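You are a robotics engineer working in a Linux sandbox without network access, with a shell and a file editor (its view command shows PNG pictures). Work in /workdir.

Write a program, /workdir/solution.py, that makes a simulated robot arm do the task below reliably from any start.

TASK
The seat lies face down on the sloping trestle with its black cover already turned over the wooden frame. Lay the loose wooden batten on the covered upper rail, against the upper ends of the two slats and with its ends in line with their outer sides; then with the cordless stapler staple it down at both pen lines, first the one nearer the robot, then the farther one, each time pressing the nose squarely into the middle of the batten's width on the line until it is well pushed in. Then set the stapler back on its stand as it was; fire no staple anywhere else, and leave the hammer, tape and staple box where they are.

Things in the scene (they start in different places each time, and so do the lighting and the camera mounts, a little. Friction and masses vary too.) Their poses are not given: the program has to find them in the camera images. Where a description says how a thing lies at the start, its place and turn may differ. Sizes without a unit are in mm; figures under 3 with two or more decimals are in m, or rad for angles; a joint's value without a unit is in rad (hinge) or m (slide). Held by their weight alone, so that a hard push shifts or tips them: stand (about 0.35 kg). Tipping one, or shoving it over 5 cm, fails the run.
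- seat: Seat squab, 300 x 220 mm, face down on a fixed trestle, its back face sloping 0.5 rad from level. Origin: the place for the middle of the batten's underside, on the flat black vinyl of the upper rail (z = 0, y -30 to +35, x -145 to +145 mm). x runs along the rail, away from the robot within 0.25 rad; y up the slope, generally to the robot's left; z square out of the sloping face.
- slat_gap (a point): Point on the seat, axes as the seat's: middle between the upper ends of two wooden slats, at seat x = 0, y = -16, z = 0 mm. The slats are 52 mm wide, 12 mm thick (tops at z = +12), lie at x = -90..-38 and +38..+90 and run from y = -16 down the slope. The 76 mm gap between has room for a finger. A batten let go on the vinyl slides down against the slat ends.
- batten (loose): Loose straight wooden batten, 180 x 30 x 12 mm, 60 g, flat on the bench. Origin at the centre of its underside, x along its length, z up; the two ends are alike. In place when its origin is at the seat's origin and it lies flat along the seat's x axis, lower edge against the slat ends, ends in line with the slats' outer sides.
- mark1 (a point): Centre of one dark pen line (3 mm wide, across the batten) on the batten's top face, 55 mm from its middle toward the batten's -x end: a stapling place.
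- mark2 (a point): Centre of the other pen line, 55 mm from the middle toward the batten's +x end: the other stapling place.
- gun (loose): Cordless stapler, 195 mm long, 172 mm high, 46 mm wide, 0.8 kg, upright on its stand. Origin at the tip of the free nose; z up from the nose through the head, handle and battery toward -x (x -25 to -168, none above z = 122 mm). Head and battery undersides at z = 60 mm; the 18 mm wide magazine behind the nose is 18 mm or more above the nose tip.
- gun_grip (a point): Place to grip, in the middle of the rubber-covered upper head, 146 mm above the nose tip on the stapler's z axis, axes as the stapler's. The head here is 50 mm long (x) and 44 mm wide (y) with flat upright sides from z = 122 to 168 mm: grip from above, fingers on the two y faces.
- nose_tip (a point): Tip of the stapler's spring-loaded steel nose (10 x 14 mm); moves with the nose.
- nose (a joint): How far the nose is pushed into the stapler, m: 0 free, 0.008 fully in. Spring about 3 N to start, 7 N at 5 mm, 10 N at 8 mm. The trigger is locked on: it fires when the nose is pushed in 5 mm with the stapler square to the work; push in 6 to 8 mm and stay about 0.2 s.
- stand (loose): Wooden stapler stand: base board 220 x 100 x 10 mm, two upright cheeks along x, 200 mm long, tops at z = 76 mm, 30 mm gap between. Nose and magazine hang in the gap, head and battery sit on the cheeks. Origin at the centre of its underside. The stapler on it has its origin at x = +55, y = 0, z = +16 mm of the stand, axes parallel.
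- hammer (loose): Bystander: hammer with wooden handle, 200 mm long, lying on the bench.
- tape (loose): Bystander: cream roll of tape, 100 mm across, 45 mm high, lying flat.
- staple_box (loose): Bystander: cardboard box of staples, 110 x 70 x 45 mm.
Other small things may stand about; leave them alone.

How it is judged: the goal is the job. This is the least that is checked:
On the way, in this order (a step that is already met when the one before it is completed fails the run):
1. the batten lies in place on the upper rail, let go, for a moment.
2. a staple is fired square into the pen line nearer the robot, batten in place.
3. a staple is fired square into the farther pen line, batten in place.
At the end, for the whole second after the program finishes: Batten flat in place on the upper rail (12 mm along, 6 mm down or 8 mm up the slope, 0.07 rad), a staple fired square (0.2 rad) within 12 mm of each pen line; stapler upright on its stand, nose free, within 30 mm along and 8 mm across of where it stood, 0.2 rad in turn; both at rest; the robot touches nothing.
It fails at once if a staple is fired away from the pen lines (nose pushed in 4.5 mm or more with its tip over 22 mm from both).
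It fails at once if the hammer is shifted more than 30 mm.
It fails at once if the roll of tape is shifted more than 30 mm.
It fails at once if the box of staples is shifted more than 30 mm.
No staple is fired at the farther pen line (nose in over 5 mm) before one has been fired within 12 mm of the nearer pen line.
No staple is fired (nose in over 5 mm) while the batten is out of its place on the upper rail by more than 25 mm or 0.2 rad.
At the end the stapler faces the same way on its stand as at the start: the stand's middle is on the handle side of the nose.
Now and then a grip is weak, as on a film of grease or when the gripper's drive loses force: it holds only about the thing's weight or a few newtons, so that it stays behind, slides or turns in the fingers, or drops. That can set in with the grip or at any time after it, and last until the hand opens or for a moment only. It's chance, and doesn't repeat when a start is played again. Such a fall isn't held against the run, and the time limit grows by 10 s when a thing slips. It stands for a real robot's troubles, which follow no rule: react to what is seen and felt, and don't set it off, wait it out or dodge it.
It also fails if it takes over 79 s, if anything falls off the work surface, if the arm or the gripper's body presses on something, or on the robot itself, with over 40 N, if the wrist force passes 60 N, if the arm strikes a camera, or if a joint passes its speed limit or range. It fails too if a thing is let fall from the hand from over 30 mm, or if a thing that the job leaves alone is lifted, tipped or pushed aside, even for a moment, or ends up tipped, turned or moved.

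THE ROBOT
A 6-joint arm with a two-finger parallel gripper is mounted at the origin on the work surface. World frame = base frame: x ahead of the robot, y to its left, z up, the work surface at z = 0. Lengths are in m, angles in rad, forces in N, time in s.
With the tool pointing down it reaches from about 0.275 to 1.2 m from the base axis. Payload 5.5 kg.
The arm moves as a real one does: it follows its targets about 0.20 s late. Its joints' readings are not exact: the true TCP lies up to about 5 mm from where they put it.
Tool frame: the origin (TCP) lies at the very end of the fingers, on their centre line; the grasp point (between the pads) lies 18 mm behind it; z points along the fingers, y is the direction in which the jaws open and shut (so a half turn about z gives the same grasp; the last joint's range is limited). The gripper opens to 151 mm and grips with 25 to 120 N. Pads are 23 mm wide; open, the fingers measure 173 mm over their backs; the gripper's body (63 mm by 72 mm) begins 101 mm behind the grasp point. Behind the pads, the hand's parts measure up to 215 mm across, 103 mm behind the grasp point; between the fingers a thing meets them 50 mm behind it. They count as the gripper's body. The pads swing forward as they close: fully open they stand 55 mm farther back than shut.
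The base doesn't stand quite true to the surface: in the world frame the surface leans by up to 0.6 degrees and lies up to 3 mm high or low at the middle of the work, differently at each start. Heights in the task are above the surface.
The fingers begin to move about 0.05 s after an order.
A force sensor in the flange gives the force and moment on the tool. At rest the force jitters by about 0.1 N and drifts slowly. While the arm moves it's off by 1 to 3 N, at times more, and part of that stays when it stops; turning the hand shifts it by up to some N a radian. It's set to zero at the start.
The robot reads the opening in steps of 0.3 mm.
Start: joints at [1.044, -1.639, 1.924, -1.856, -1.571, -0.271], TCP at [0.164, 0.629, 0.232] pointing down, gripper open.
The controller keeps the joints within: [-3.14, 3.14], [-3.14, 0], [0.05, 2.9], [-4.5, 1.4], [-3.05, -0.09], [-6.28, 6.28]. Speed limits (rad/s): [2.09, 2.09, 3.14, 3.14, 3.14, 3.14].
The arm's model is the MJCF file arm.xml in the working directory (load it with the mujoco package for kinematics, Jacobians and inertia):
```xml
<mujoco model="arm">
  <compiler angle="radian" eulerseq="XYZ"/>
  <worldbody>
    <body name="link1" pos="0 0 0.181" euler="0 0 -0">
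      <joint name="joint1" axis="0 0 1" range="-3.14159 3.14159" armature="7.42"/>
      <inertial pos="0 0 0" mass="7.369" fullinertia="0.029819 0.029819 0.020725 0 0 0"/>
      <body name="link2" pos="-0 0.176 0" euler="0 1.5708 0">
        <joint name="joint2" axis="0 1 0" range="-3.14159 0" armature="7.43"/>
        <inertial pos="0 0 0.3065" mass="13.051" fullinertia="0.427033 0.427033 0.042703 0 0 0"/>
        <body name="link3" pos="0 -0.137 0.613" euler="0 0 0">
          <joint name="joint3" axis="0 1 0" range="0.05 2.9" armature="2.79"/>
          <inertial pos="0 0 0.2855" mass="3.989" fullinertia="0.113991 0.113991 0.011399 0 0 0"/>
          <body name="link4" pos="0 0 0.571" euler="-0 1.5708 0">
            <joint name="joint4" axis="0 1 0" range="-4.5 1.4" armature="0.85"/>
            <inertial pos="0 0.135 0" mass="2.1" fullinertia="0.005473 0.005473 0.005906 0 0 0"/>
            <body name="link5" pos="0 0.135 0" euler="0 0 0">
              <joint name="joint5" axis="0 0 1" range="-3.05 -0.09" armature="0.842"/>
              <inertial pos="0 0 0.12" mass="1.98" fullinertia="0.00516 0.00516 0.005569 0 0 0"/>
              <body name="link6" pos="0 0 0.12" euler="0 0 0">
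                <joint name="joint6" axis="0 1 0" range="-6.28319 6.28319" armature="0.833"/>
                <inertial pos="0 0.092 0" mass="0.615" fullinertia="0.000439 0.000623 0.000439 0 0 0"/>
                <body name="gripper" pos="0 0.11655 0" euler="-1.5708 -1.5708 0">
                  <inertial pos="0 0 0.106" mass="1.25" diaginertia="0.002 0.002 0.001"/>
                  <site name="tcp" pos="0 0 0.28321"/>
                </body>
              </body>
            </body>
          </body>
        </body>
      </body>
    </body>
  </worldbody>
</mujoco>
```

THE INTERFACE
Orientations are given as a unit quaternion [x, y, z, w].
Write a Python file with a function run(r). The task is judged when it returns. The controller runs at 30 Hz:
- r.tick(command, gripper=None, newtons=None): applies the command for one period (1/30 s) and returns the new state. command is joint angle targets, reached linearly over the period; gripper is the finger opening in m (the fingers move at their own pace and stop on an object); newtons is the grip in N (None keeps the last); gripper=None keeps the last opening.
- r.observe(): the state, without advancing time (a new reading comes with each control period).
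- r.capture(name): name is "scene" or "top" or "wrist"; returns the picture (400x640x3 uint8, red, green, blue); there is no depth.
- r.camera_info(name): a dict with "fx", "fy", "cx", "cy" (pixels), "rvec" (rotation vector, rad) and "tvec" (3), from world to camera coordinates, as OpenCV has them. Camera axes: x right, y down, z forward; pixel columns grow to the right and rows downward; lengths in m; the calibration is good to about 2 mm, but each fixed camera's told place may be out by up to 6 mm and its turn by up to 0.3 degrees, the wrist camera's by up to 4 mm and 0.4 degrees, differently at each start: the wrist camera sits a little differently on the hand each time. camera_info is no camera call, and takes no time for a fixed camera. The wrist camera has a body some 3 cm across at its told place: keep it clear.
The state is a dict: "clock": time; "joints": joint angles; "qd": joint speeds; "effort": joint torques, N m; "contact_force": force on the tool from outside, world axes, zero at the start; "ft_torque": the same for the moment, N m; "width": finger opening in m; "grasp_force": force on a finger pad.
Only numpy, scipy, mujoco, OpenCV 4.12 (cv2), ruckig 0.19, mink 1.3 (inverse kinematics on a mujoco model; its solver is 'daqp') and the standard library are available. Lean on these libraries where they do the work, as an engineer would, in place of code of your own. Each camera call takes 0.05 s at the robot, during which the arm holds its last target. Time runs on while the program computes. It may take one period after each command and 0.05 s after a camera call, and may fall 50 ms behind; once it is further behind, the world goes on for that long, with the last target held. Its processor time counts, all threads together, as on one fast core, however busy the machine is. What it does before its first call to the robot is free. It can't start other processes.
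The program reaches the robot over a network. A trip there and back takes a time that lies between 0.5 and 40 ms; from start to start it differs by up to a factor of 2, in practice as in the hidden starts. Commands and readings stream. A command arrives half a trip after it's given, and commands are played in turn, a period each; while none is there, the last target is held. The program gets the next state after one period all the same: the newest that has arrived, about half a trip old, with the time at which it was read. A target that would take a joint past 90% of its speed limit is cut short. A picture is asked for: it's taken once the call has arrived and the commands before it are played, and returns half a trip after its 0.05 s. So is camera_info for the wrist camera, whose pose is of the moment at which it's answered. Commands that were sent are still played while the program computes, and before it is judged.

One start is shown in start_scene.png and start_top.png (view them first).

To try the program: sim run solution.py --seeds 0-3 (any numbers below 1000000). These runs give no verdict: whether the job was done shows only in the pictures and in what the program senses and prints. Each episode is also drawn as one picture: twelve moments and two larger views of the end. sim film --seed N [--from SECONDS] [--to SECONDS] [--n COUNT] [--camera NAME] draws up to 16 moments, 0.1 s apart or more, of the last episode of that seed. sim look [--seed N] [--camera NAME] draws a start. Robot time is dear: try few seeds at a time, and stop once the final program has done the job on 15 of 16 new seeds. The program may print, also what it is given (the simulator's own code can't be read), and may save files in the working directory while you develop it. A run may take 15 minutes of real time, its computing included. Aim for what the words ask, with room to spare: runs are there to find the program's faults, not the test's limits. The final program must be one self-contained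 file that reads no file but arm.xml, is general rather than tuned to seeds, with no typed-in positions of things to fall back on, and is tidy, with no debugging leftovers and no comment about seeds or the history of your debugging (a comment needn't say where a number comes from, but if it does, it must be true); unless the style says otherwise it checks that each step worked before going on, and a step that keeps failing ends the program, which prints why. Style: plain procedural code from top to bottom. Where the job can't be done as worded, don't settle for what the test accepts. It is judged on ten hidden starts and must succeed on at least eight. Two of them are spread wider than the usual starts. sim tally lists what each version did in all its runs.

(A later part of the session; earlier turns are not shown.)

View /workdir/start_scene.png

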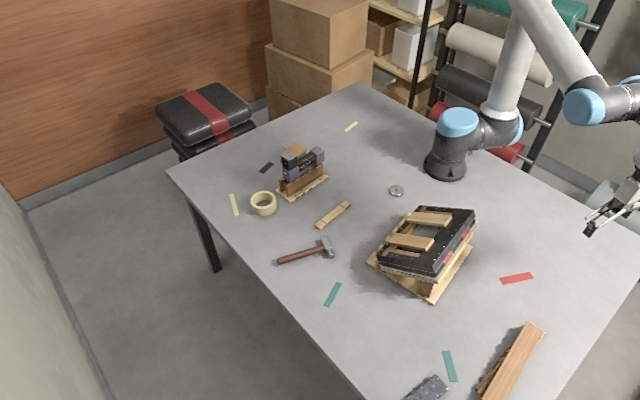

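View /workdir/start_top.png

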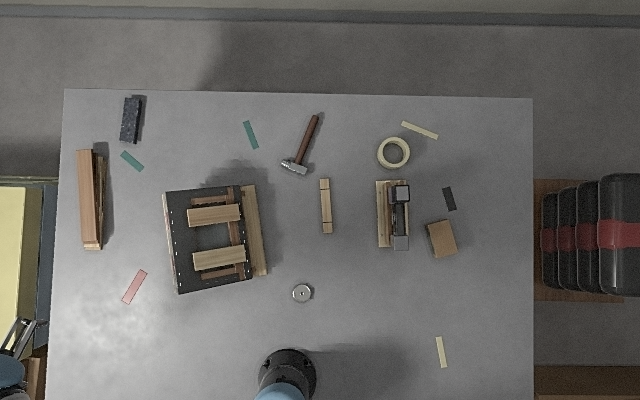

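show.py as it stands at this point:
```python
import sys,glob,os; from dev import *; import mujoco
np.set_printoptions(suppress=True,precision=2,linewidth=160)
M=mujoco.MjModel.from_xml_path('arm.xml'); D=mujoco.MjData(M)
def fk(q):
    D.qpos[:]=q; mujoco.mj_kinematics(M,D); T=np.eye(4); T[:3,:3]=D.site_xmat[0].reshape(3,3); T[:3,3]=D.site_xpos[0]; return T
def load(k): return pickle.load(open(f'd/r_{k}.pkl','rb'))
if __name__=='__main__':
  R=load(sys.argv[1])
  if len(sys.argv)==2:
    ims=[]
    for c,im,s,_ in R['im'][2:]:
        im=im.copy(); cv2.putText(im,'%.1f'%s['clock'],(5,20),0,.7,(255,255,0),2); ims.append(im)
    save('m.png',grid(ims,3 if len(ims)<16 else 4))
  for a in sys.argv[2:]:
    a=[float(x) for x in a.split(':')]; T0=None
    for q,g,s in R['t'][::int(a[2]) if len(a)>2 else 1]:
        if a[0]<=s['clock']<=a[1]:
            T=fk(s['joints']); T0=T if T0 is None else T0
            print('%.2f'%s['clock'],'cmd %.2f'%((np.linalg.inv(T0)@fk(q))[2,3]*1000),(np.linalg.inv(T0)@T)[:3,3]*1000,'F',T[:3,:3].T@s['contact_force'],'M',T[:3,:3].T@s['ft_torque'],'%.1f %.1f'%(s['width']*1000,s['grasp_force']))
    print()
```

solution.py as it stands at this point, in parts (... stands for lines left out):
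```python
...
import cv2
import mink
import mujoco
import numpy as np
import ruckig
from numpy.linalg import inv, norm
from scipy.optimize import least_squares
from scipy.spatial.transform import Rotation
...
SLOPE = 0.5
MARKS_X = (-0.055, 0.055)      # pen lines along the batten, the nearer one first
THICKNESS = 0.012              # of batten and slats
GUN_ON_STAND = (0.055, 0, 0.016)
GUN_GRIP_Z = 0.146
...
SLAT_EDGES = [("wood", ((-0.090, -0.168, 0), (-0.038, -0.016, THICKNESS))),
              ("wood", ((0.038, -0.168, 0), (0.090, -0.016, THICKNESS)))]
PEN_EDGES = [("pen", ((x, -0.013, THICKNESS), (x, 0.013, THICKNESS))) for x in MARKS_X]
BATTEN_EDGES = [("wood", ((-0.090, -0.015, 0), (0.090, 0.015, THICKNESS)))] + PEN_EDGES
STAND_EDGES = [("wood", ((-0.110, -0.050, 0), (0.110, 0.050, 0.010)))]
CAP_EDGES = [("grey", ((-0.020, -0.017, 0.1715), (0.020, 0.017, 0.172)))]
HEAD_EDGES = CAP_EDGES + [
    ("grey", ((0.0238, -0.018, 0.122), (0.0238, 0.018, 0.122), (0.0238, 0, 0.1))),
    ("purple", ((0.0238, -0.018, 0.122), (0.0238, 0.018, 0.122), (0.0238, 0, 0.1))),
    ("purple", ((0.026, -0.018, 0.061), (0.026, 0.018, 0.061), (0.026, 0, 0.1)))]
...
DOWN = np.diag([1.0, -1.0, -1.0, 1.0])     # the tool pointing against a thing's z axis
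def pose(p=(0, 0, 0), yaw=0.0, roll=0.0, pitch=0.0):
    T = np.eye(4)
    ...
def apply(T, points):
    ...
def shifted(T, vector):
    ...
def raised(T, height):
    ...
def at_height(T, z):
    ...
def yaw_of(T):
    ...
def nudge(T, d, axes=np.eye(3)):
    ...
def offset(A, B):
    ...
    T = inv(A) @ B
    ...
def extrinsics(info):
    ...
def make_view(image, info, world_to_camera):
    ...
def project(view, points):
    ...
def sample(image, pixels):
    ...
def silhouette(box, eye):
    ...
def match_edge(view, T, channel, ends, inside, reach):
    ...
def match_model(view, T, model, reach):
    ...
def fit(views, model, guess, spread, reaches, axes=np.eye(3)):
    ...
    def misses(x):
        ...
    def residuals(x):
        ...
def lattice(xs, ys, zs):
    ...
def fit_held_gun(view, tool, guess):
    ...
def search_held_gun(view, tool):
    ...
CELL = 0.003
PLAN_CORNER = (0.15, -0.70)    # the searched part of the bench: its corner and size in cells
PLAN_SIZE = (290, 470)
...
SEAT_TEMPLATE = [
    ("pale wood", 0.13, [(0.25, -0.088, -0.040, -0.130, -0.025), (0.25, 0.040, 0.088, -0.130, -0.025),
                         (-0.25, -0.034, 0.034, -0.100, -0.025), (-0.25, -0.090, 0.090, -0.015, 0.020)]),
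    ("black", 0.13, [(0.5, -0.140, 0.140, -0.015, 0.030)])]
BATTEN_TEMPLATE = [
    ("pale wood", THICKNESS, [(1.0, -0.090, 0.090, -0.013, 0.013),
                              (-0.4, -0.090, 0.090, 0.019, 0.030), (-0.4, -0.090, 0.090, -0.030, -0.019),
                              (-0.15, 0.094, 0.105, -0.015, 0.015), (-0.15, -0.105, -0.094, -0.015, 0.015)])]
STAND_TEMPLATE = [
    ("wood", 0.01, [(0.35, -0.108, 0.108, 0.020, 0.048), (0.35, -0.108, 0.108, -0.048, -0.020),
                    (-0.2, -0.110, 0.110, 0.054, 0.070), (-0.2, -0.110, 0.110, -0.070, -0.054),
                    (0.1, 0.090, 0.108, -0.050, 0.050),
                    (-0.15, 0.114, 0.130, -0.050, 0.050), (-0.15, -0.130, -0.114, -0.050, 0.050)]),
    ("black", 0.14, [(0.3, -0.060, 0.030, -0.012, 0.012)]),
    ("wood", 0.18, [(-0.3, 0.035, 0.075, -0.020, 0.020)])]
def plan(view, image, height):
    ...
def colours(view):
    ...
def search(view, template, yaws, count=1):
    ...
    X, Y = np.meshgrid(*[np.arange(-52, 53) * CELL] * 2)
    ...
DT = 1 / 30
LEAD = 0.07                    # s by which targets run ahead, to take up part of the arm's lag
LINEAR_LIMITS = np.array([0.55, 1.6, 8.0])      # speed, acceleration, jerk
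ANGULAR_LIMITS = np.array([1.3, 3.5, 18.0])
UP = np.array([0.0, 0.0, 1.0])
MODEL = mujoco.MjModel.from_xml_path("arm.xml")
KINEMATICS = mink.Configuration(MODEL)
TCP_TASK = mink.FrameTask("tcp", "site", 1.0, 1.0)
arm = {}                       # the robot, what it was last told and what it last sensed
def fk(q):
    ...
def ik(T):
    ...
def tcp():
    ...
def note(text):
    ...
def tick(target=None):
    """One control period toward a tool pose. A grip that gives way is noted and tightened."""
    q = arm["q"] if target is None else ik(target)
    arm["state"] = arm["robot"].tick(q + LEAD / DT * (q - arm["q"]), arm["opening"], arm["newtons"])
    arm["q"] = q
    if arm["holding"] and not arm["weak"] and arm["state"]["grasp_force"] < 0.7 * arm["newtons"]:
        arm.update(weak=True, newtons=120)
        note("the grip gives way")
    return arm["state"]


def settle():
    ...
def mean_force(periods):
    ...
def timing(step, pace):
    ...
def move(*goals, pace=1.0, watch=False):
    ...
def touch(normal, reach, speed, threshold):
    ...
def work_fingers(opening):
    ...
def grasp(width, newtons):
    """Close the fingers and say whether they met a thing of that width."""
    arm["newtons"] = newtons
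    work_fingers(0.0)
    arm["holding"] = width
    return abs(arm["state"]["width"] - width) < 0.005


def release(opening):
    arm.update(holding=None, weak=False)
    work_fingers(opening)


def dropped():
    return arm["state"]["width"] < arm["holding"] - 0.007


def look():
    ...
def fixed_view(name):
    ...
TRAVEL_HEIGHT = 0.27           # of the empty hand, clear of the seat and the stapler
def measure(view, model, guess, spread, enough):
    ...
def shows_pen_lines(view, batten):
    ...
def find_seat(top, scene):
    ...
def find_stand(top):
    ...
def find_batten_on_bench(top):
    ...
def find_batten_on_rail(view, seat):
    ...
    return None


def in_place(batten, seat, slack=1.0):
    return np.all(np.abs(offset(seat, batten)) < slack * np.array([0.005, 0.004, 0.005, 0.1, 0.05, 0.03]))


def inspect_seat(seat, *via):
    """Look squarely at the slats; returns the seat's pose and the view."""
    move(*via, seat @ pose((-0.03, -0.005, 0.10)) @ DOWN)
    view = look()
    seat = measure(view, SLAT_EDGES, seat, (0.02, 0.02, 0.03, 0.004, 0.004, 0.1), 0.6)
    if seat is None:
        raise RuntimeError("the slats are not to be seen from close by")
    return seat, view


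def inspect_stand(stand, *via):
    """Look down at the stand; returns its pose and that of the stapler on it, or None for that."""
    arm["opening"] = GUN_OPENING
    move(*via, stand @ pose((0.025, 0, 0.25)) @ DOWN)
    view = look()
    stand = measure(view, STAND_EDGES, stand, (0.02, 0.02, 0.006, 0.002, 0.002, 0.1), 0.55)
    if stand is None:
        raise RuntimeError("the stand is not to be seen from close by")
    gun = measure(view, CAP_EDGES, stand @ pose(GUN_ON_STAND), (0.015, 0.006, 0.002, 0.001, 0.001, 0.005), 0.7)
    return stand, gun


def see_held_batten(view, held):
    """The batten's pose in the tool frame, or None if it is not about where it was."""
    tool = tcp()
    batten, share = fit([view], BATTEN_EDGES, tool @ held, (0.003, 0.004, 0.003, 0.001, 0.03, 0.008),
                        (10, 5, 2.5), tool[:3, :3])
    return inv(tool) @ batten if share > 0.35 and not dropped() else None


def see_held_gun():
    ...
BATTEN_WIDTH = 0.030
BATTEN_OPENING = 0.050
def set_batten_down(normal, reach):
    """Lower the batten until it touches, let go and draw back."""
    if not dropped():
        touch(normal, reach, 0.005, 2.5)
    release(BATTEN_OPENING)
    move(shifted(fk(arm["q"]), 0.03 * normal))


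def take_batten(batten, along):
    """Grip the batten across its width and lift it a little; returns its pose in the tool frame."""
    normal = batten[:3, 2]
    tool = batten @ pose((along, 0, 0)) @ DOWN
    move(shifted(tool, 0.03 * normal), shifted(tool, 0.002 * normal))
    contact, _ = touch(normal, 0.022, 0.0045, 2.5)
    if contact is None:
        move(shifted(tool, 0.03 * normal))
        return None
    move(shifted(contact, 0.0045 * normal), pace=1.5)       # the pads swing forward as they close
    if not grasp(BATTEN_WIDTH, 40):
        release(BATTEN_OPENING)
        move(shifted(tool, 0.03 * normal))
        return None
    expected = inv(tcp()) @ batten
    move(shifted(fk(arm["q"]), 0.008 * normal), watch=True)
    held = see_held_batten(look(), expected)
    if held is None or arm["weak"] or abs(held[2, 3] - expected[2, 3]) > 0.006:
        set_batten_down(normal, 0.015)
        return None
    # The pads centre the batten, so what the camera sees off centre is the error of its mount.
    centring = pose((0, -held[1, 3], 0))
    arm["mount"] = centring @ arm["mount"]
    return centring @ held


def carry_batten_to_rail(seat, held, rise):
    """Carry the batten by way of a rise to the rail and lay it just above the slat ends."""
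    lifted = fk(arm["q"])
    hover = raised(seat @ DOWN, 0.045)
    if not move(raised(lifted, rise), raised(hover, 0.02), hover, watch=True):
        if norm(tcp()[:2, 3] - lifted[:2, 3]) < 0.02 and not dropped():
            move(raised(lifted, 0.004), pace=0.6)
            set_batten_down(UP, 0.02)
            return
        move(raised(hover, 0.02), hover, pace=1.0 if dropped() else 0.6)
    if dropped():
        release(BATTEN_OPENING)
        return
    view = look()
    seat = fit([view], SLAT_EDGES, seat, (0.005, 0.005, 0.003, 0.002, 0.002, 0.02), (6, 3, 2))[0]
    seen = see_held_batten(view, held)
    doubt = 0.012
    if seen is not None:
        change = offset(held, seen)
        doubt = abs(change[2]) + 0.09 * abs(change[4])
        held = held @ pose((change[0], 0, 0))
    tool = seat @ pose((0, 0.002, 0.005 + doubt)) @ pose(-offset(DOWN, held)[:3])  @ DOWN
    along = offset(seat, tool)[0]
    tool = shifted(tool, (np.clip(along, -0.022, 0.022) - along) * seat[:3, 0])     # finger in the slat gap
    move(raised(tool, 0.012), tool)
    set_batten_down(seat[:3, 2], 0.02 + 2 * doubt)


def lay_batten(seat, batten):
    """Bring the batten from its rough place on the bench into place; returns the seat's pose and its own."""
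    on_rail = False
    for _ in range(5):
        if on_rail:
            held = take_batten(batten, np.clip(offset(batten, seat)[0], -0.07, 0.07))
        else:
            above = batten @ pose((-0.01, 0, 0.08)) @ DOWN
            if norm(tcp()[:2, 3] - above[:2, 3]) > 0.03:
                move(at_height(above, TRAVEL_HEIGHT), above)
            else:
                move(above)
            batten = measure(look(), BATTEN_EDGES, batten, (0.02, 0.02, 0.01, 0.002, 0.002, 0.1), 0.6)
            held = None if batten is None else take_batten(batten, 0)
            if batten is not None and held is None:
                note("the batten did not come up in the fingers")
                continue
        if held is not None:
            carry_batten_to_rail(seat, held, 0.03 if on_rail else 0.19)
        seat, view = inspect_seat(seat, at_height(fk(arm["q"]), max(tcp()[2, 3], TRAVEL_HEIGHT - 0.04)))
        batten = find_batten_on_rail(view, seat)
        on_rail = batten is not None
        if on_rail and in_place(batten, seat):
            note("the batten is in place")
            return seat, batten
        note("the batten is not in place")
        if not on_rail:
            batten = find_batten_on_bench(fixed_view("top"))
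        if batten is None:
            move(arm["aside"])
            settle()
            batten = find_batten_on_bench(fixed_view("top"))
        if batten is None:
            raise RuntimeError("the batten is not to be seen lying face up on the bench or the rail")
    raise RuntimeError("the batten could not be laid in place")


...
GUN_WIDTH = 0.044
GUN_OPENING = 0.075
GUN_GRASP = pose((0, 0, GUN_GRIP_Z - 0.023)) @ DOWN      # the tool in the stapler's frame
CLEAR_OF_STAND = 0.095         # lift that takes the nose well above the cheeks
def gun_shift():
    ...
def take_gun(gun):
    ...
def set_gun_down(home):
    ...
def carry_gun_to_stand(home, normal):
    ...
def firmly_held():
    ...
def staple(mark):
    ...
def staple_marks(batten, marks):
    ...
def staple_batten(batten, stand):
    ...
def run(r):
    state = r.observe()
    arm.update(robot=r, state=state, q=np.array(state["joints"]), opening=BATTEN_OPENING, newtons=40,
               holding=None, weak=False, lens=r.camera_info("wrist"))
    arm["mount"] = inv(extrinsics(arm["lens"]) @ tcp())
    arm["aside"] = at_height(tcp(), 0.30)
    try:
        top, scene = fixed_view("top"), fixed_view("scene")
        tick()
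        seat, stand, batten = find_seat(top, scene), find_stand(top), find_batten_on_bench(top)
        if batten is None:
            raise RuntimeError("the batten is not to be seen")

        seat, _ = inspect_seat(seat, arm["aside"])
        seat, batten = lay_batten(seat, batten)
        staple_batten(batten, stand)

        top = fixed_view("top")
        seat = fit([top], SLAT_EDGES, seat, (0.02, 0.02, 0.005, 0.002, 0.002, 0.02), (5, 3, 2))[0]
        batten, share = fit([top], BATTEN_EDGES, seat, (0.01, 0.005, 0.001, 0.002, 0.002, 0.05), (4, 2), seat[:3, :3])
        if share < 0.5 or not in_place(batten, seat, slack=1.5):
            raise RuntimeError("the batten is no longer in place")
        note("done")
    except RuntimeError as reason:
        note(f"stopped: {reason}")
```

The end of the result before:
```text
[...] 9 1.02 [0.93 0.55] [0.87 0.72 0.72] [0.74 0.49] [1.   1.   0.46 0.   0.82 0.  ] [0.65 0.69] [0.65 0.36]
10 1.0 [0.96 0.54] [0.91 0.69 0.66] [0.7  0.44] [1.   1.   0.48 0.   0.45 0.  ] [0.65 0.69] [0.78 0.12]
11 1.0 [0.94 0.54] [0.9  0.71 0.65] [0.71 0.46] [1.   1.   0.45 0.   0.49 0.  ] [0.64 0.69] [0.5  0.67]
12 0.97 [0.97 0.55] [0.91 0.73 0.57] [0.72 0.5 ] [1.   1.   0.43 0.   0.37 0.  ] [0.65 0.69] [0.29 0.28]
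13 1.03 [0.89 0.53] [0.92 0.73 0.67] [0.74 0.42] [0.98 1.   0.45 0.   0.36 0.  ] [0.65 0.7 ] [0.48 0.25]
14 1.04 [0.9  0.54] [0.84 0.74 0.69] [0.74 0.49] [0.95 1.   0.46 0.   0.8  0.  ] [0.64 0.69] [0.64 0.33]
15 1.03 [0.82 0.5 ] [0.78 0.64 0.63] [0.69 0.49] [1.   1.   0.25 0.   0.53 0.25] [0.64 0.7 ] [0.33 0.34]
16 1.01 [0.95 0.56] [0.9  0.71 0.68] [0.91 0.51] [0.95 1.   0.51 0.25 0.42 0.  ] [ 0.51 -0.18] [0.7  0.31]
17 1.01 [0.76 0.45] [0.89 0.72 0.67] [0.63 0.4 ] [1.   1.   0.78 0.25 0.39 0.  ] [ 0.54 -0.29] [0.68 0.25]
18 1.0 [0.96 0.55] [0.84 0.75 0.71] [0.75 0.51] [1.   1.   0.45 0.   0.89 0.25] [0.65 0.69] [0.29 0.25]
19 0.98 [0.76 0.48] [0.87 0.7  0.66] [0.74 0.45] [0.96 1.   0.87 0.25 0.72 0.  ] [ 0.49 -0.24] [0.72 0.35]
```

```bash
cd /workdir; python - <<'E'
s=open('part3.py').read()
s=s.replace("fit([view], BATTEN_EDGES, tool @ held,","fit([view], HELD_BATTEN_EDGES, tool @ held,").replace("share > 0.35 and not dropped()","share > 0.5 and not dropped()")
s=s.replace("""    centring = pose((0, -held[1, 3], 0))
    arm["mount"] = centring @ arm["mount"]
    return centring @ held
""","""    arm["mount"] = shifted(arm["mount"], (0, -held[1, 3], 0))
    return shifted(expected, (held[0, 3] - expected[0, 3], -expected[1, 3], 0))
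""")
s=s.replace("seat @ pose((0, 0.002, 0.005 + doubt)) @ pose(-offset(DOWN, held)[:3])  @ DOWN","seat @ pose((0, 0.002, 0.0035 + doubt)) @ inv(held)")
open('part3.py','w').write(s)
E
cat > b.sh <<'E'
cat part1.py part2.py part3.py > solution.py; (cat solution.py harness.py $1) > try.py
E
sh b.sh; sim run try.py --seeds 10,12-18 | grep -v drawn
```

```text
seed 10: ran (63.77 s, 1.28 s of it while the program computed)
  peaks (forces smoothed over 0.04 s; joint_speed as a share of its limit): {'wrist_N': 21.09, 'joint_speed': 0.67}
  printed:
     16.4 s  in_place [ 0.8 -7.1 -9.7 -0.  -0.1  0. ]
     16.4 s  the batten is not in place
     28.8 s  in_place [ -0.2  -7.1 -12.3   0.2  -0.1  -0. ]
     28.8 s  the batten is not in place
     36.1 s  the grip gives way
     39.1 s  in_place [ -0.1  -7.  -12.8   0.   -0.1  -0. ]
     39.1 s  the batten is not in place
     50.7 s  in_place [ -0.2  -7.  -12.3   0.   -0.1  -0. ]
     50.7 s  the batten is not in place
     62.4 s  in_place [ -0.2  -7.  -12.6   0.1  -0.1  -0. ]
     62.4 s  the batten is not in place
     62.4 s  stopped: the batten could not be laid in place
    rec 13915019_1791
seed 12: ran (40.32 s, 1.71 s of it while the program computed)
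  peaks (forces smoothed over 0.04 s; joint_speed as a share of its limit): {'wrist_N': 17.05, 'joint_speed': 0.61}
  printed:
     17.7 s  in_place [ 0.  -0.3  0.5  0.2 -0.1 -0. ]
     17.7 s  the batten is in place
     28.2 s  stapled, 8.4 N
     32.8 s  stapled, 8.8 N
     38.9 s  in_place [ 0.1  0.1  0.  -0.1 -0.   0. ]
     38.9 s  done
    rec 12129972_1085
seed 13: ran (38.41 s, 1.68 s of it while the program computed)
  peaks (forces smoothed over 0.04 s; joint_speed as a share of its limit): {'wrist_N': 18.94, 'joint_speed': 0.62}
  printed:
     16.7 s  in_place [ 0.3 -0.2  0.8  0.1 -0.1  0. ]
     16.7 s  the batten is in place
     26.6 s  stapled, 8.8 N
     30.9 s  stapled, 8.3 N
     37.0 s  in_place [-0.  -0.5 -0.   0.1  0.   0. ]
     37.0 s  done
    rec 10170778_1029
seed 14: ran (38.22 s, 1.62 s of it while the program computed)
  peaks (forces smoothed over 0.04 s; joint_speed as a share of its limit): {'wrist_N': 13.52, 'joint_speed': 0.65}
  printed:
     16.4 s  in_place [ 0.5 -0.1 -0.1  0.2 -0.1  0. ]
     16.4 s  the batten is in place
     26.3 s  stapled, 8.3 N
     30.6 s  stapled, 8.2 N
     36.8 s  in_place [ 0.6 -1.  -0.  -0.5  0.  -0. ]
     36.8 s  done
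    rec 13118063_1019
seed 15: ran (41.84 s, 1.58 s of it while the program computed)
  peaks (forces smoothed over 0.04 s; joint_speed as a share of its limit): {'wrist_N': 28.5, 'joint_speed': 0.65}
  printed:
     17.2 s  in_place [ 0.  -0.1  2.   0.2 -0.   0. ]
     17.2 s  the batten is in place
     28.6 s  stapled, 8.7 N
     33.9 s  stapled, 8.5 N
     40.4 s  in_place [ 0.1 -0.9  0.   0.1 -0.   0. ]
     40.4 s  done
    rec 10465772_1128
seed 16: ran (56.84 s, 1.03 s of it while the program computed)
  peaks (forces smoothed over 0.04 s; joint_speed as a share of its limit): {'wrist_N': 48.34, 'joint_speed': 0.61}
  printed:
     17.5 s  in_place [-0.2 -3.9 -6.  -0.1 -0.1  0. ]
     17.5 s  the batten is not in place
     27.7 s  in_place [-0.7 -4.  -6.2 -0.1 -0.1  0. ]
     27.7 s  the batten is not in place
     37.8 s  in_place [-0.6 -3.9 -5.8 -0.2 -0.1  0. ]
     37.8 s  the batten is not in place
     42.2 s  the grip gives way
     46.3 s  in_place [-0.7 -3.9 -5.2 -0.2 -0.1  0. ]
     46.3 s  the batten is not in place
     52.7 s  the grip gives way
     55.5 s  in_place [ 0.2 -3.8 -5.1 -0.2 -0.1  0. ]
     55.5 s  the batten is not in place
     55.5 s  stopped: the batten could not be laid in place
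    rec 08888393_1589
seed 17: ran (38.83 s, 1.64 s of it while the program computed)
  peaks (forces smoothed over 0.04 s; joint_speed as a share of its limit): {'wrist_N': 23.0, 'joint_speed': 0.64}
  printed:
     16.1 s  in_place [ 0.5 -0.3  0.8  0.2 -0.  -0. ]
     16.1 s  the batten is in place
     26.1 s  stapled, 8.1 N
     30.9 s  stapled, 8.8 N
     37.4 s  in_place [ 0.4 -1.2 -0.  -0.1  0.   0. ]
     37.4 s  done
    rec 10105472_1039
seed 18: ran (50.98 s, 2.56 s of it while the program computed)
  peaks (forces smoothed over 0.04 s; joint_speed as a share of its limit): {'wrist_N': 24.32, 'joint_speed': 0.65}
  printed:
     12.4 s  the grip gives way
     14.8 s  the batten is not in place
     28.9 s  in_place [-0.  -0.5  0.8  0.2 -0.1 -0. ]
     28.9 s  the batten is in place
     38.9 s  stapled, 8.6 N
     43.5 s  stapled, 9.1 N
     49.5 s  in_place [ 0.2 -1.1 -0.  -0.  -0.   0. ]
     49.5 s  done
    rec 11015298_1366
8 run
```

```bash
cd /workdir; cat > t7.py <<'E'
from show import *
exec(open('solution.py').read().replace('def fk(','def fk2('))
def sh(T): return np.round(np.r_[T[:3,3]*1000,np.degrees(Rotation.from_matrix(T[:3,:3]).as_euler('ZYX'))],1)
out=[]
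for k in ('13915019_1791','08888393_1589','10465772_1128'):
    R=load(k)
    c,im,s,m=R['im'][2]; tool=fk(s['joints']); v=make_view(im,R['info']['wrist'],inv(tool@m))
    seat=measure(v,SLAT_EDGES,tool@DOWN@pose((.03,.005,-.1)),(0.02, 0.02, 0.03, 0.004, 0.004, 0.1),.6); print(sh(seat))
    c,im,s,m=R['im'][6]; tool=fk(s['joints']); v=make_view(im,R['info']['wrist'],inv(tool@m))
    s2,q=fit([v],SLAT_EDGES,seat,(0.02, 0.02, 0.03, 0.004, 0.004, 0.1),(14,7,3,2)); print(sh(s2),q)
    B=find_batten_on_rail(v,s2); print(sh(B))
    z=cv2.resize(im,None,fx=2.5,fy=2.5,interpolation=cv2.INTER_CUBIC)
    for T,mod,col in ((s2,SLAT_EDGES,(0,0,255)),(B,BATTEN_EDGES,(0,255,0))):
        for a in project(v,apply(T,match_model(v,T,mod,2)[0])): cv2.circle(z,tuple((a*2.5+.75).astype(int)),2,col,-1)
    out.append(z[:700,600:1300])
    a=[(np.linalg.norm(t[2]['contact_force']),t[2]['clock']) for t in R['t']]; print(max(a))
save('m.png',grid(out,3))
E
python t7.py; sim film --seed 18 --from 11.5 --to 24 --n 12
```

View /workdir/m.png

```text
[662.9 155.4 170.1  -7.9   0.2  28.7]
[662.9 152.9 183.7  -7.7   0.4  28.7] 0.7045454545454546
[663.4 151.2 171.8  -7.8   0.3  28.7]
(np.float64(24.619349722740797), 8.7417)
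[654.1 295.4 171.9  -3.4   0.2  28.6]
[654.5 295.9 179.3  -3.3   0.1  28.5] 0.7272727272727273
[654.2 295.3 172.2  -3.4   0.1  28.5]
(np.float64(51.91695803079386), 53.3667)
[470.9 387.5 172.5 -10.3   0.3  28.8]
[470.4 385.5 170.3 -10.2   0.4  28.9] 0.8560606060606061
[470.2 384.5 172.  -10.1   0.3  29. ]
(np.float64(33.6910110050756), 10.1167)
picture: /workdir/pics/part_1_18.png
```

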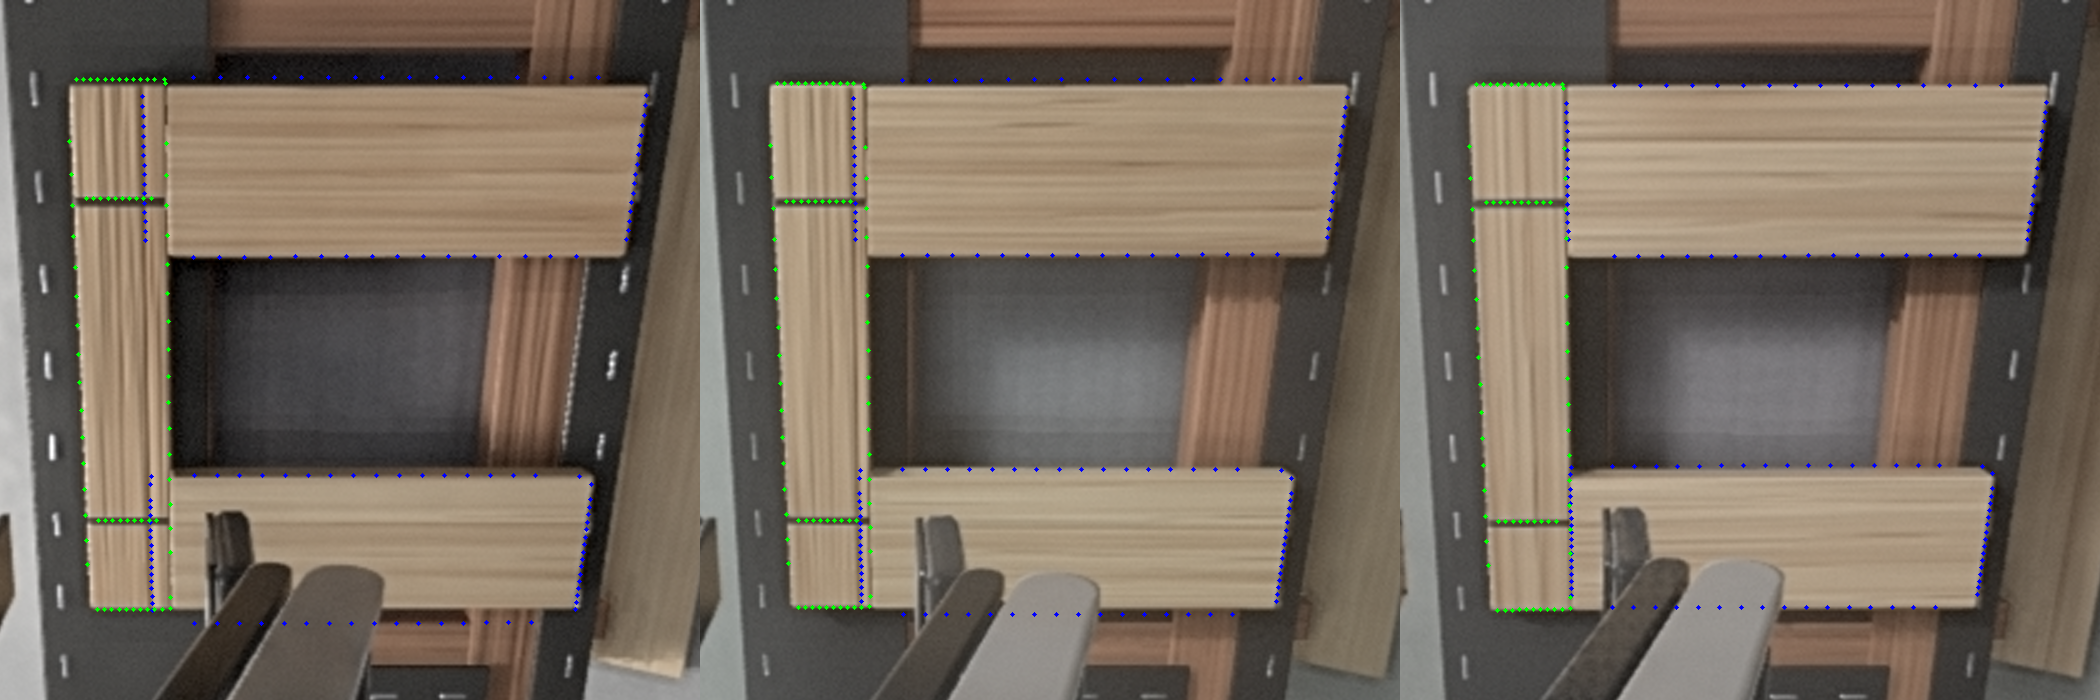

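```bash
cd /workdir; python show.py 08888393_1589 52.3:53.8:2; python show.py 10465772_1128 9.4:10.5
```

View /workdir/pics/part_1_18.png

```text
52.35 cmd 0.53 [-0.  0. -0.] F [-3.96 -2.66  2.63] M [-1.52 -0.15  0.16] 27.6 41.0
52.42 cmd 0.53 [0.1  0.24 0.39] F [-3.63 -2.91  2.47] M [-1.47 -0.12  0.14] 27.6 41.0
52.57 cmd 0.67 [0.18 0.3  0.56] F [-3.75 -2.86  1.92] M [-1.47 -0.14  0.14] 27.6 41.0
52.63 cmd 3.51 [0.18 0.33 0.57] F [-3.64 -3.11  2.16] M [-1.47 -0.16  0.15] 27.6 41.0
52.70 cmd 11.55 [0.21 0.33 0.7 ] F [-3.84 -2.9   1.75] M [-1.44 -0.17  0.13] 28.1 34.7
52.77 cmd 21.87 [0.37 0.84 1.71] F [-4.07 -3.27  1.26] M [-1.37 -0.16  0.14] 29.8 6.1
52.83 cmd 31.09 [0.52 2.47 5.18] F [-3.44 -3.42  1.16] M [-1.37 -0.12  0.13] 29.8 5.4
52.90 cmd 37.06 [ 0.52  5.46 11.5 ] F [-3.39 -3.41  2.58] M [-1.4  -0.13  0.15] 29.8 5.2
52.97 cmd 38.11 [ 0.34  9.23 19.37] F [-3.41 -1.73  2.56] M [-1.49 -0.17  0.15] 27.6 28.2
53.03 cmd 39.75 [ 0.18 12.76 26.8 ] F [-4.44 -1.7   3.16] M [-1.56 -0.14  0.14] 17.2 137.1
53.10 cmd 44.32 [-0.09 15.36 32.18] F [-5.18 -2.46  2.54] M [-1.54 -0.16  0.16] 17.2 137.0
53.17 cmd 47.62 [-0.02 17.13 35.75] F [-3.65 -2.82  2.94] M [-1.47 -0.15  0.14] 17.2 137.0
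53.23 cmd 47.19 [ 0.1  18.91 39.2 ] F [-3.75 -3.6   2.34] M [-1.45 -0.13  0.16] 17.2 137.0
53.30 cmd 46.12 [ 0.39 20.56 42.31] F [ -2.7    0.16 -25.68] M [-1.96 -0.32  0.14] 17.2 140.2
53.37 cmd 46.09 [ 2.07 20.99 42.45] F [-15.78  -4.47 -49.26] M [-0.63 -4.61  0.15] 17.2 144.0
53.43 cmd 46.09 [ 2.24 21.32 43.26] F [ -3.22  -4.42 -11.41] M [-0.79  0.85  0.14] 24.0 80.4
53.50 cmd 46.09 [ 0.93 22.13 44.95] F [-4.6  -2.53  2.3 ] M [-1.41 -0.24  0.13] 34.1 0.0
53.57 cmd 46.09 [ 0.23 22.47 45.83] F [-4.34 -2.32  2.08] M [-1.37 -0.17  0.13] 44.8 0.0
53.63 cmd 46.09 [ 0.18 22.53 45.99] F [-4.05 -3.2   1.83] M [-1.35 -0.15  0.15] 50.0 0.0
53.70 cmd 46.09 [ 0.16 22.55 46.06] F [-4.34 -2.99  2.17] M [-1.36 -0.14  0.14] 50.0 0.0
53.77 cmd 44.97 [ 0.17 22.56 46.07] F [-4.05 -2.74  2.08] M [-1.35 -0.13  0.15] 50.0 0.0

9.42 cmd 1.03 [-0.  0.  0.] F [ 0.2   0.42 -0.54] M [0.03 0.   0.  ] 50.0 0.0
9.45 cmd 1.18 [ 0.01 -0.01  0.16] F [-0.14  0.35 -0.57] M [0.01 0.   0.02] 50.0 0.0
9.48 cmd 1.33 [-0.02  0.01  0.3 ] F [-0.18  0.57 -0.56] M [0.   0.01 0.01] 50.0 0.0
9.52 cmd 1.48 [ 0.   -0.02  0.48] F [-0.06  0.8  -0.77] M [0.03 0.01 0.01] 50.0 0.0
9.55 cmd 1.63 [ 0.02 -0.05  0.63] F [-0.32  0.72 -0.22] M [ 0.03 -0.01  0.02] 50.0 0.0
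9.58 cmd 1.78 [ 0.02 -0.04  0.78] F [-0.39  0.61 -0.58] M [-0.   -0.01  0.02] 50.0 0.0
9.62 cmd 1.93 [-0.    0.01  0.89] F [-0.16  0.29 -0.58] M [ 0.02 -0.01 -0.01] 50.0 0.0
9.65 cmd 2.08 [0.01 0.   1.05] F [ 0.01  0.44 -0.67] M [0.02 0.01 0.01] 50.0 0.0
9.68 cmd 2.23 [0.01 0.01 1.18] F [ 0.23 -3.27 -9.9 ] M [ 1.7   0.26 -0.02] 50.0 4.8
9.72 cmd 0.71 [-0.01  0.08  1.2 ] F [  1.01  -7.03 -18.15] M [3.42 0.53 0.  ] 50.0 8.9
9.75 cmd -2.22 [-0.03  0.12  1.24] F [  0.98 -10.53 -25.3 ] M [ 4.87  0.73 -0.01] 50.0 12.4
9.78 cmd -5.18 [-0.03  0.18  1.26] F [  1.8  -13.23 -30.52] M [6.08 0.91 0.03] 50.0 15.2
9.82 cmd -5.67 [-0.03  0.16  1.19] F [  1.15  -8.82 -20.31] M [4.26 0.66 0.02] 50.0 9.9
9.85 cmd -3.94 [-0.02  0.03  0.94] F [0.32 0.47 0.65] M [0.07 0.   0.01] 50.0 0.0
9.88 cmd -3.28 [ 0.02 -0.1   0.27] F [-0.05  0.84  0.32] M [ 0.04 -0.01  0.02] 50.0 0.0
9.92 cmd -3.27 [ 0.03 -0.1  -0.8 ] F [ 0.48  0.46 -0.56] M [ 0.05 -0.02  0.  ] 50.0 0.0
9.95 cmd -3.27 [ 0.01  0.   -1.79] F [ 0.37  0.77 -0.87] M [ 0.03 -0.02  0.  ] 50.0 0.0
9.98 cmd -3.27 [-0.    0.08 -2.42] F [ 0.62  1.01 -0.75] M [-0.    0.    0.02] 48.6 0.0
10.02 cmd -3.27 [-0.    0.14 -2.81] F [ 0.36  0.81 -0.38] M [ 0.02 -0.02  0.  ] 43.7 0.0
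10.05 cmd -3.27 [-0.02  0.09 -2.99] F [ 0.41  0.92 -0.45] M [ 0.01 -0.02  0.02] 38.5 0.0
10.08 cmd -3.27 [-0.01  0.15 -3.15] F [ 0.03  0.71 -1.  ] M [-0.02 -0.03  0.02] 33.0 0.0
10.12 cmd -3.27 [-0.03  0.18 -3.24] F [  1.77 -11.07 -31.77] M [4.   0.62 0.03] 28.1 31.1
10.15 cmd -3.27 [-0.1   0.61 -3.61] F [-0.04  1.02 -2.66] M [-0.22  0.02  0.  ] 27.6 40.7
10.18 cmd -3.27 [-0.1   0.55 -3.6 ] F [ 0.14  1.57 -4.31] M [-0.3  -0.04  0.01] 27.6 40.9
10.22 cmd -3.27 [-0.12  0.55 -3.62] F [ 0.12  1.34 -4.39] M [-0.3  -0.03  0.02] 27.6 40.9
10.25 cmd -3.43 [-0.11  0.54 -3.62] F [-0.25  1.36 -4.42] M [-0.32 -0.04  0.01] 27.6 40.9
10.28 cmd -4.39 [-0.12  0.51 -3.61] F [ 0.22  1.33 -4.35] M [-0.31 -0.03  0.01] 27.6 40.9
10.32 cmd -6.51 [-0.08  0.5  -3.6 ] F [ 0.14  1.57 -4.3 ] M [-0.31 -0.05  0.  ] 27.6 40.9
10.35 cmd -9.03 [-0.1   0.49 -3.63] F [ 0.09  1.38 -3.21] M [-0.27 -0.04  0.  ] 27.6 40.8
10.38 cmd -11.16 [-0.08  0.38 -3.7 ] F [-0.1   0.45 -0.17] M [-0.06 -0.03  0.02] 27.6 40.4
10.42 cmd -12.60 [ 0.    0.04 -3.85] F [0.26 0.23 1.01] M [ 0.04 -0.02  0.01] 27.6 40.4
10.45 cmd -13.05 [ 0.02 -0.12 -4.49] F [-0.24  0.52  0.91] M [0.03 0.01 0.02] 27.6 40.4
10.48 cmd -12.40 [ 0.02 -0.2  -5.53] F [-0.01  0.58  0.81] M [ 0.02 -0.01  0.01] 27.6 40.4
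```

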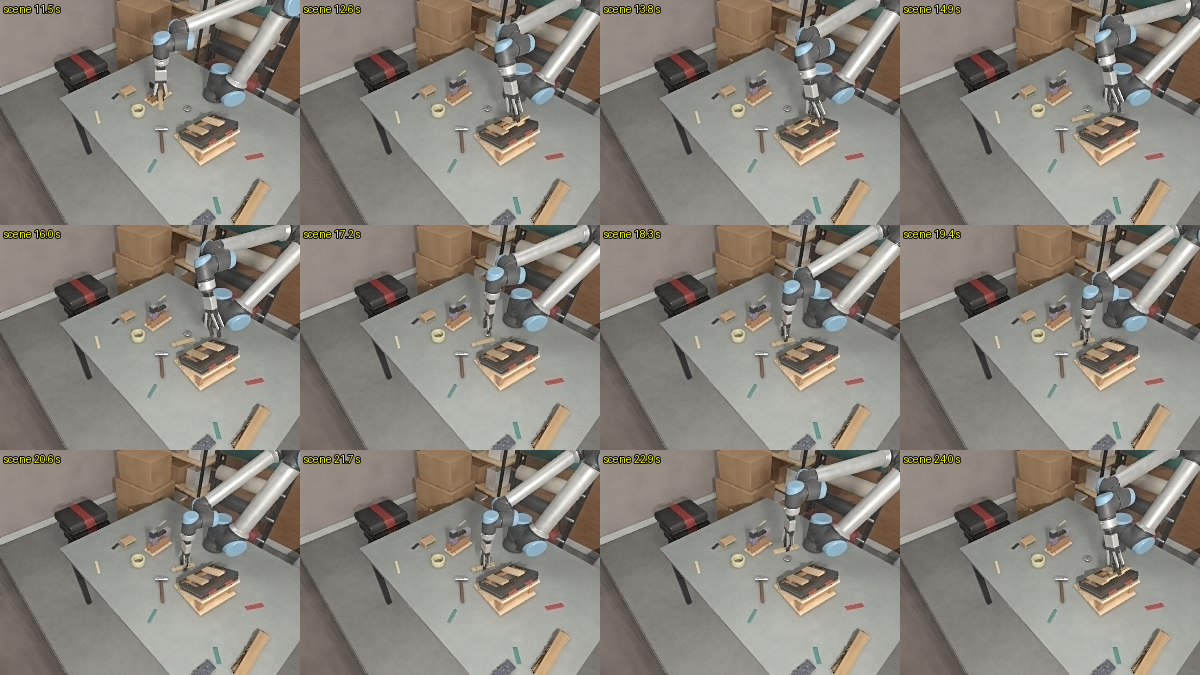

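```bash
cd /workdir; python - <<'E'
s=open('part3.py').read()
def rep(a,b):
    global s
    assert a in s,a
    s=s.replace(a,b)
rep("A grip that gives way is noted and tightened.","A grip that gives way is noted.")
rep("arm.update(weak=True, newtons=120)",'arm["weak"] = True')
rep('arm["holding"] = width','arm["holding"] = True')
rep("holding=None","holding=False")
rep('''arm["state"]["width"] < arm["holding"] - 0.007''','''arm["state"]["width"] < 0.007''')
rep("shifted(tool, 0.002 * normal))\n    contact, _ = touch(normal, 0.022, 0.0045, 2.5)","shifted(tool, 0.001 * normal))\n    contact, _ = touch(normal, 0.02, 0.003, 2.5)")
rep("0.0045 * normal","0.0055 * normal")
rep("touch(normal, reach, 0.005, 2.5)","touch(normal, reach, 0.0045, 2.5)")
a=s.index("def inspect_seat"); b=s.index("def inspect_stand")
s=s[:a]+'''def look_at_seat(seat, via):
    move(via, seat @ pose((-0.03, -0.005, 0.10)) @ DOWN)
    return look()


'''+s[b:]
rep('''        seat, _ = inspect_seat(seat, arm["aside"])
''','''        seat = measure(look_at_seat(seat, arm["aside"]), SLAT_EDGES, seat, (0.02, 0.02, 0.03, 0.004, 0.004, 0.1), 0.6)
        if seat is None:
            raise RuntimeError("the slats are not to be seen from close by")
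''')
rep("seat, view = inspect_seat(seat, at_height","view = look_at_seat(seat, at_height")
rep("            carry_batten_to_rail(seat","            seat = carry_batten_to_rail(seat")
a=s.index("def carry_batten_to_rail"); b=s.index("def lay_batten")
s=s[:a]+'''def carry_batten_to_rail(seat, held, rise):
    """Carry the batten to the rail and lay it just above the slat ends; returns the seat's pose, refined."""
    lifted = fk(arm["q"])
    hover = raised(seat @ DOWN, 0.045)
    if not move(raised(lifted, rise), raised(hover, 0.02), hover, watch=True):
        settle()
        if norm(tcp()[:2, 3] - lifted[:2, 3]) < 0.02 and not dropped():
            move(raised(lifted, 0.008), pace=0.6)
            set_batten_down(UP, 0.025)
            return seat
        move(raised(hover, 0.02), hover, pace=1.0 if dropped() else 0.6)
    view = look()
    seat = fit([view], SLAT_EDGES, seat, (0.003, 0.004, 0.002, 0.002, 0.002, 0.01), (6, 3, 2))[0]
    while not dropped():
        seen = see_held_batten(view, held)
        doubt = 0.02                                # how much lower than thought the batten may hang
        if seen is not None:
            change = offset(held, seen)
            doubt = abs(change[2]) + 0.09 * abs(change[4]) + (0.005 if arm["weak"] else 0)
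            held = held @ pose((change[0], 0, 0))
        tool = seat @ pose((0, 0.002, 0.003 + doubt)) @ inv(held)
        along = offset(seat, tool)[0]
        tool = shifted(tool, (np.clip(along, -0.022, 0.022) - along) * seat[:3, 0])     # finger in the slat gap
        if move(tool, pace=0.5 if arm["weak"] else 0.8, watch=not arm["weak"]):
            set_batten_down(seat[:3, 2], 0.015 + 2 * doubt)
            return seat
        view = look()
    release(BATTEN_OPENING)
    return seat


'''+s[b:]
open('part3.py','w').write(s)
E
cat > f_drop.py <<'E'
_f = {}
def FAULT(g, s):
    if g == 0 and .038 < s['width'] < .046 and s['grasp_force'] > 80 and 't' not in _f:
        _f['t'] = s['clock']; _f['d'] = DELAYS[int(abs(arm['lens']['fx']) * 1000) % len(DELAYS)]; print('drop after', _f['d'])
    if 't' in _f and 0 < s['clock'] - _f['t'] - _f['d'] < .5: return .047
    return g
DELAYS = [1.7, 2.2, 2.6, 3.6, 5.0, 7.5, 11.5, 12.2]
E
sh b.sh f_drop.py; sim run try.py --seeds 10,16,20-23 | grep -v in_place
```

```text
seed 10: ran (33.71 s, 1.67 s of it while the program computed)
  peaks (forces smoothed over 0.04 s; joint_speed as a share of its limit): {'wrist_N': 17.13, 'joint_speed': 0.67}
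  printed:
     16.8 s  the batten is in place
    drop after 7.5
     26.8 s  stapled, 8.1 N
     27.9 s  the grip gives way
     30.7 s  the stapler was dropped
     32.2 s  stopped: the stapler is not upright on its stand
    rec 13915019_887
seed 16: ran (34.83 s, 1.57 s of it while the program computed)
  peaks (forces smoothed over 0.04 s; joint_speed as a share of its limit): {'wrist_N': 10.64, 'joint_speed': 0.61}
  printed:
     18.2 s  the batten is in place
    drop after 7.5
     28.1 s  stapled, 8.6 N
     29.1 s  the grip gives way
     31.8 s  the stapler was dropped
     33.3 s  stopped: the stapler is not upright on its stand
    rec 08888393_920
seed 20: stopped at 33.87 s: the force at the wrist passed 60 N (33.87 s, 1.89 s of it while the program computed)
  peaks (forces smoothed over 0.04 s; joint_speed as a share of its limit): {'wrist_N': 73.94, 'joint_speed': 0.68}
  printed:
     17.1 s  the batten is in place
    drop after 7.5
     28.3 s  the grip gives way
    rec 13400601_922
seed 21: ran (35.56 s, 1.53 s of it while the program computed)
  peaks (forces smoothed over 0.04 s; joint_speed as a share of its limit): {'wrist_N': 14.83, 'joint_speed': 0.59}
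  printed:
     18.5 s  the batten is in place
    drop after 7.5
     28.9 s  stapled, 9.0 N
     29.7 s  the grip gives way
     32.5 s  the stapler was dropped
     34.1 s  stopped: the stapler is not upright on its stand
    rec 11495491_944
seed 22: ran (32.53 s, 1.45 s of it while the program computed)
  peaks (forces smoothed over 0.04 s; joint_speed as a share of its limit): {'wrist_N': 13.34, 'joint_speed': 0.69}
  printed:
     15.8 s  the batten is in place
    drop after 7.5
     25.7 s  stapled, 8.5 N
     26.8 s  the grip gives way
     29.6 s  the stapler was dropped
     31.0 s  stopped: the stapler is not upright on its stand
    rec 09344453_856
seed 23: stopped at 34.50 s: the force at the wrist passed 60 N (34.5 s, 1.48 s of it while the program computed)
  peaks (forces smoothed over 0.04 s; joint_speed as a share of its limit): {'wrist_N': 72.68, 'joint_speed': 0.52}
  printed:
     18.1 s  the batten is in place
    drop after 7.5
     29.0 s  stapled, 8.6 N
     29.2 s  the grip gives way
    rec 12621208_959
seed 10 drawn, picture: /workdir/pics/film_54_10.png
seed 16 drawn, picture: /workdir/pics/film_54_16.png
seed 20 drawn, picture: /workdir/pics/film_54_20.png
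seed 21 drawn, picture: /workdir/pics/film_54_21.png
seed 22 drawn, picture: /workdir/pics/film_54_22.png
seed 23 drawn, picture: /workdir/pics/film_54_23.png
6 run
```

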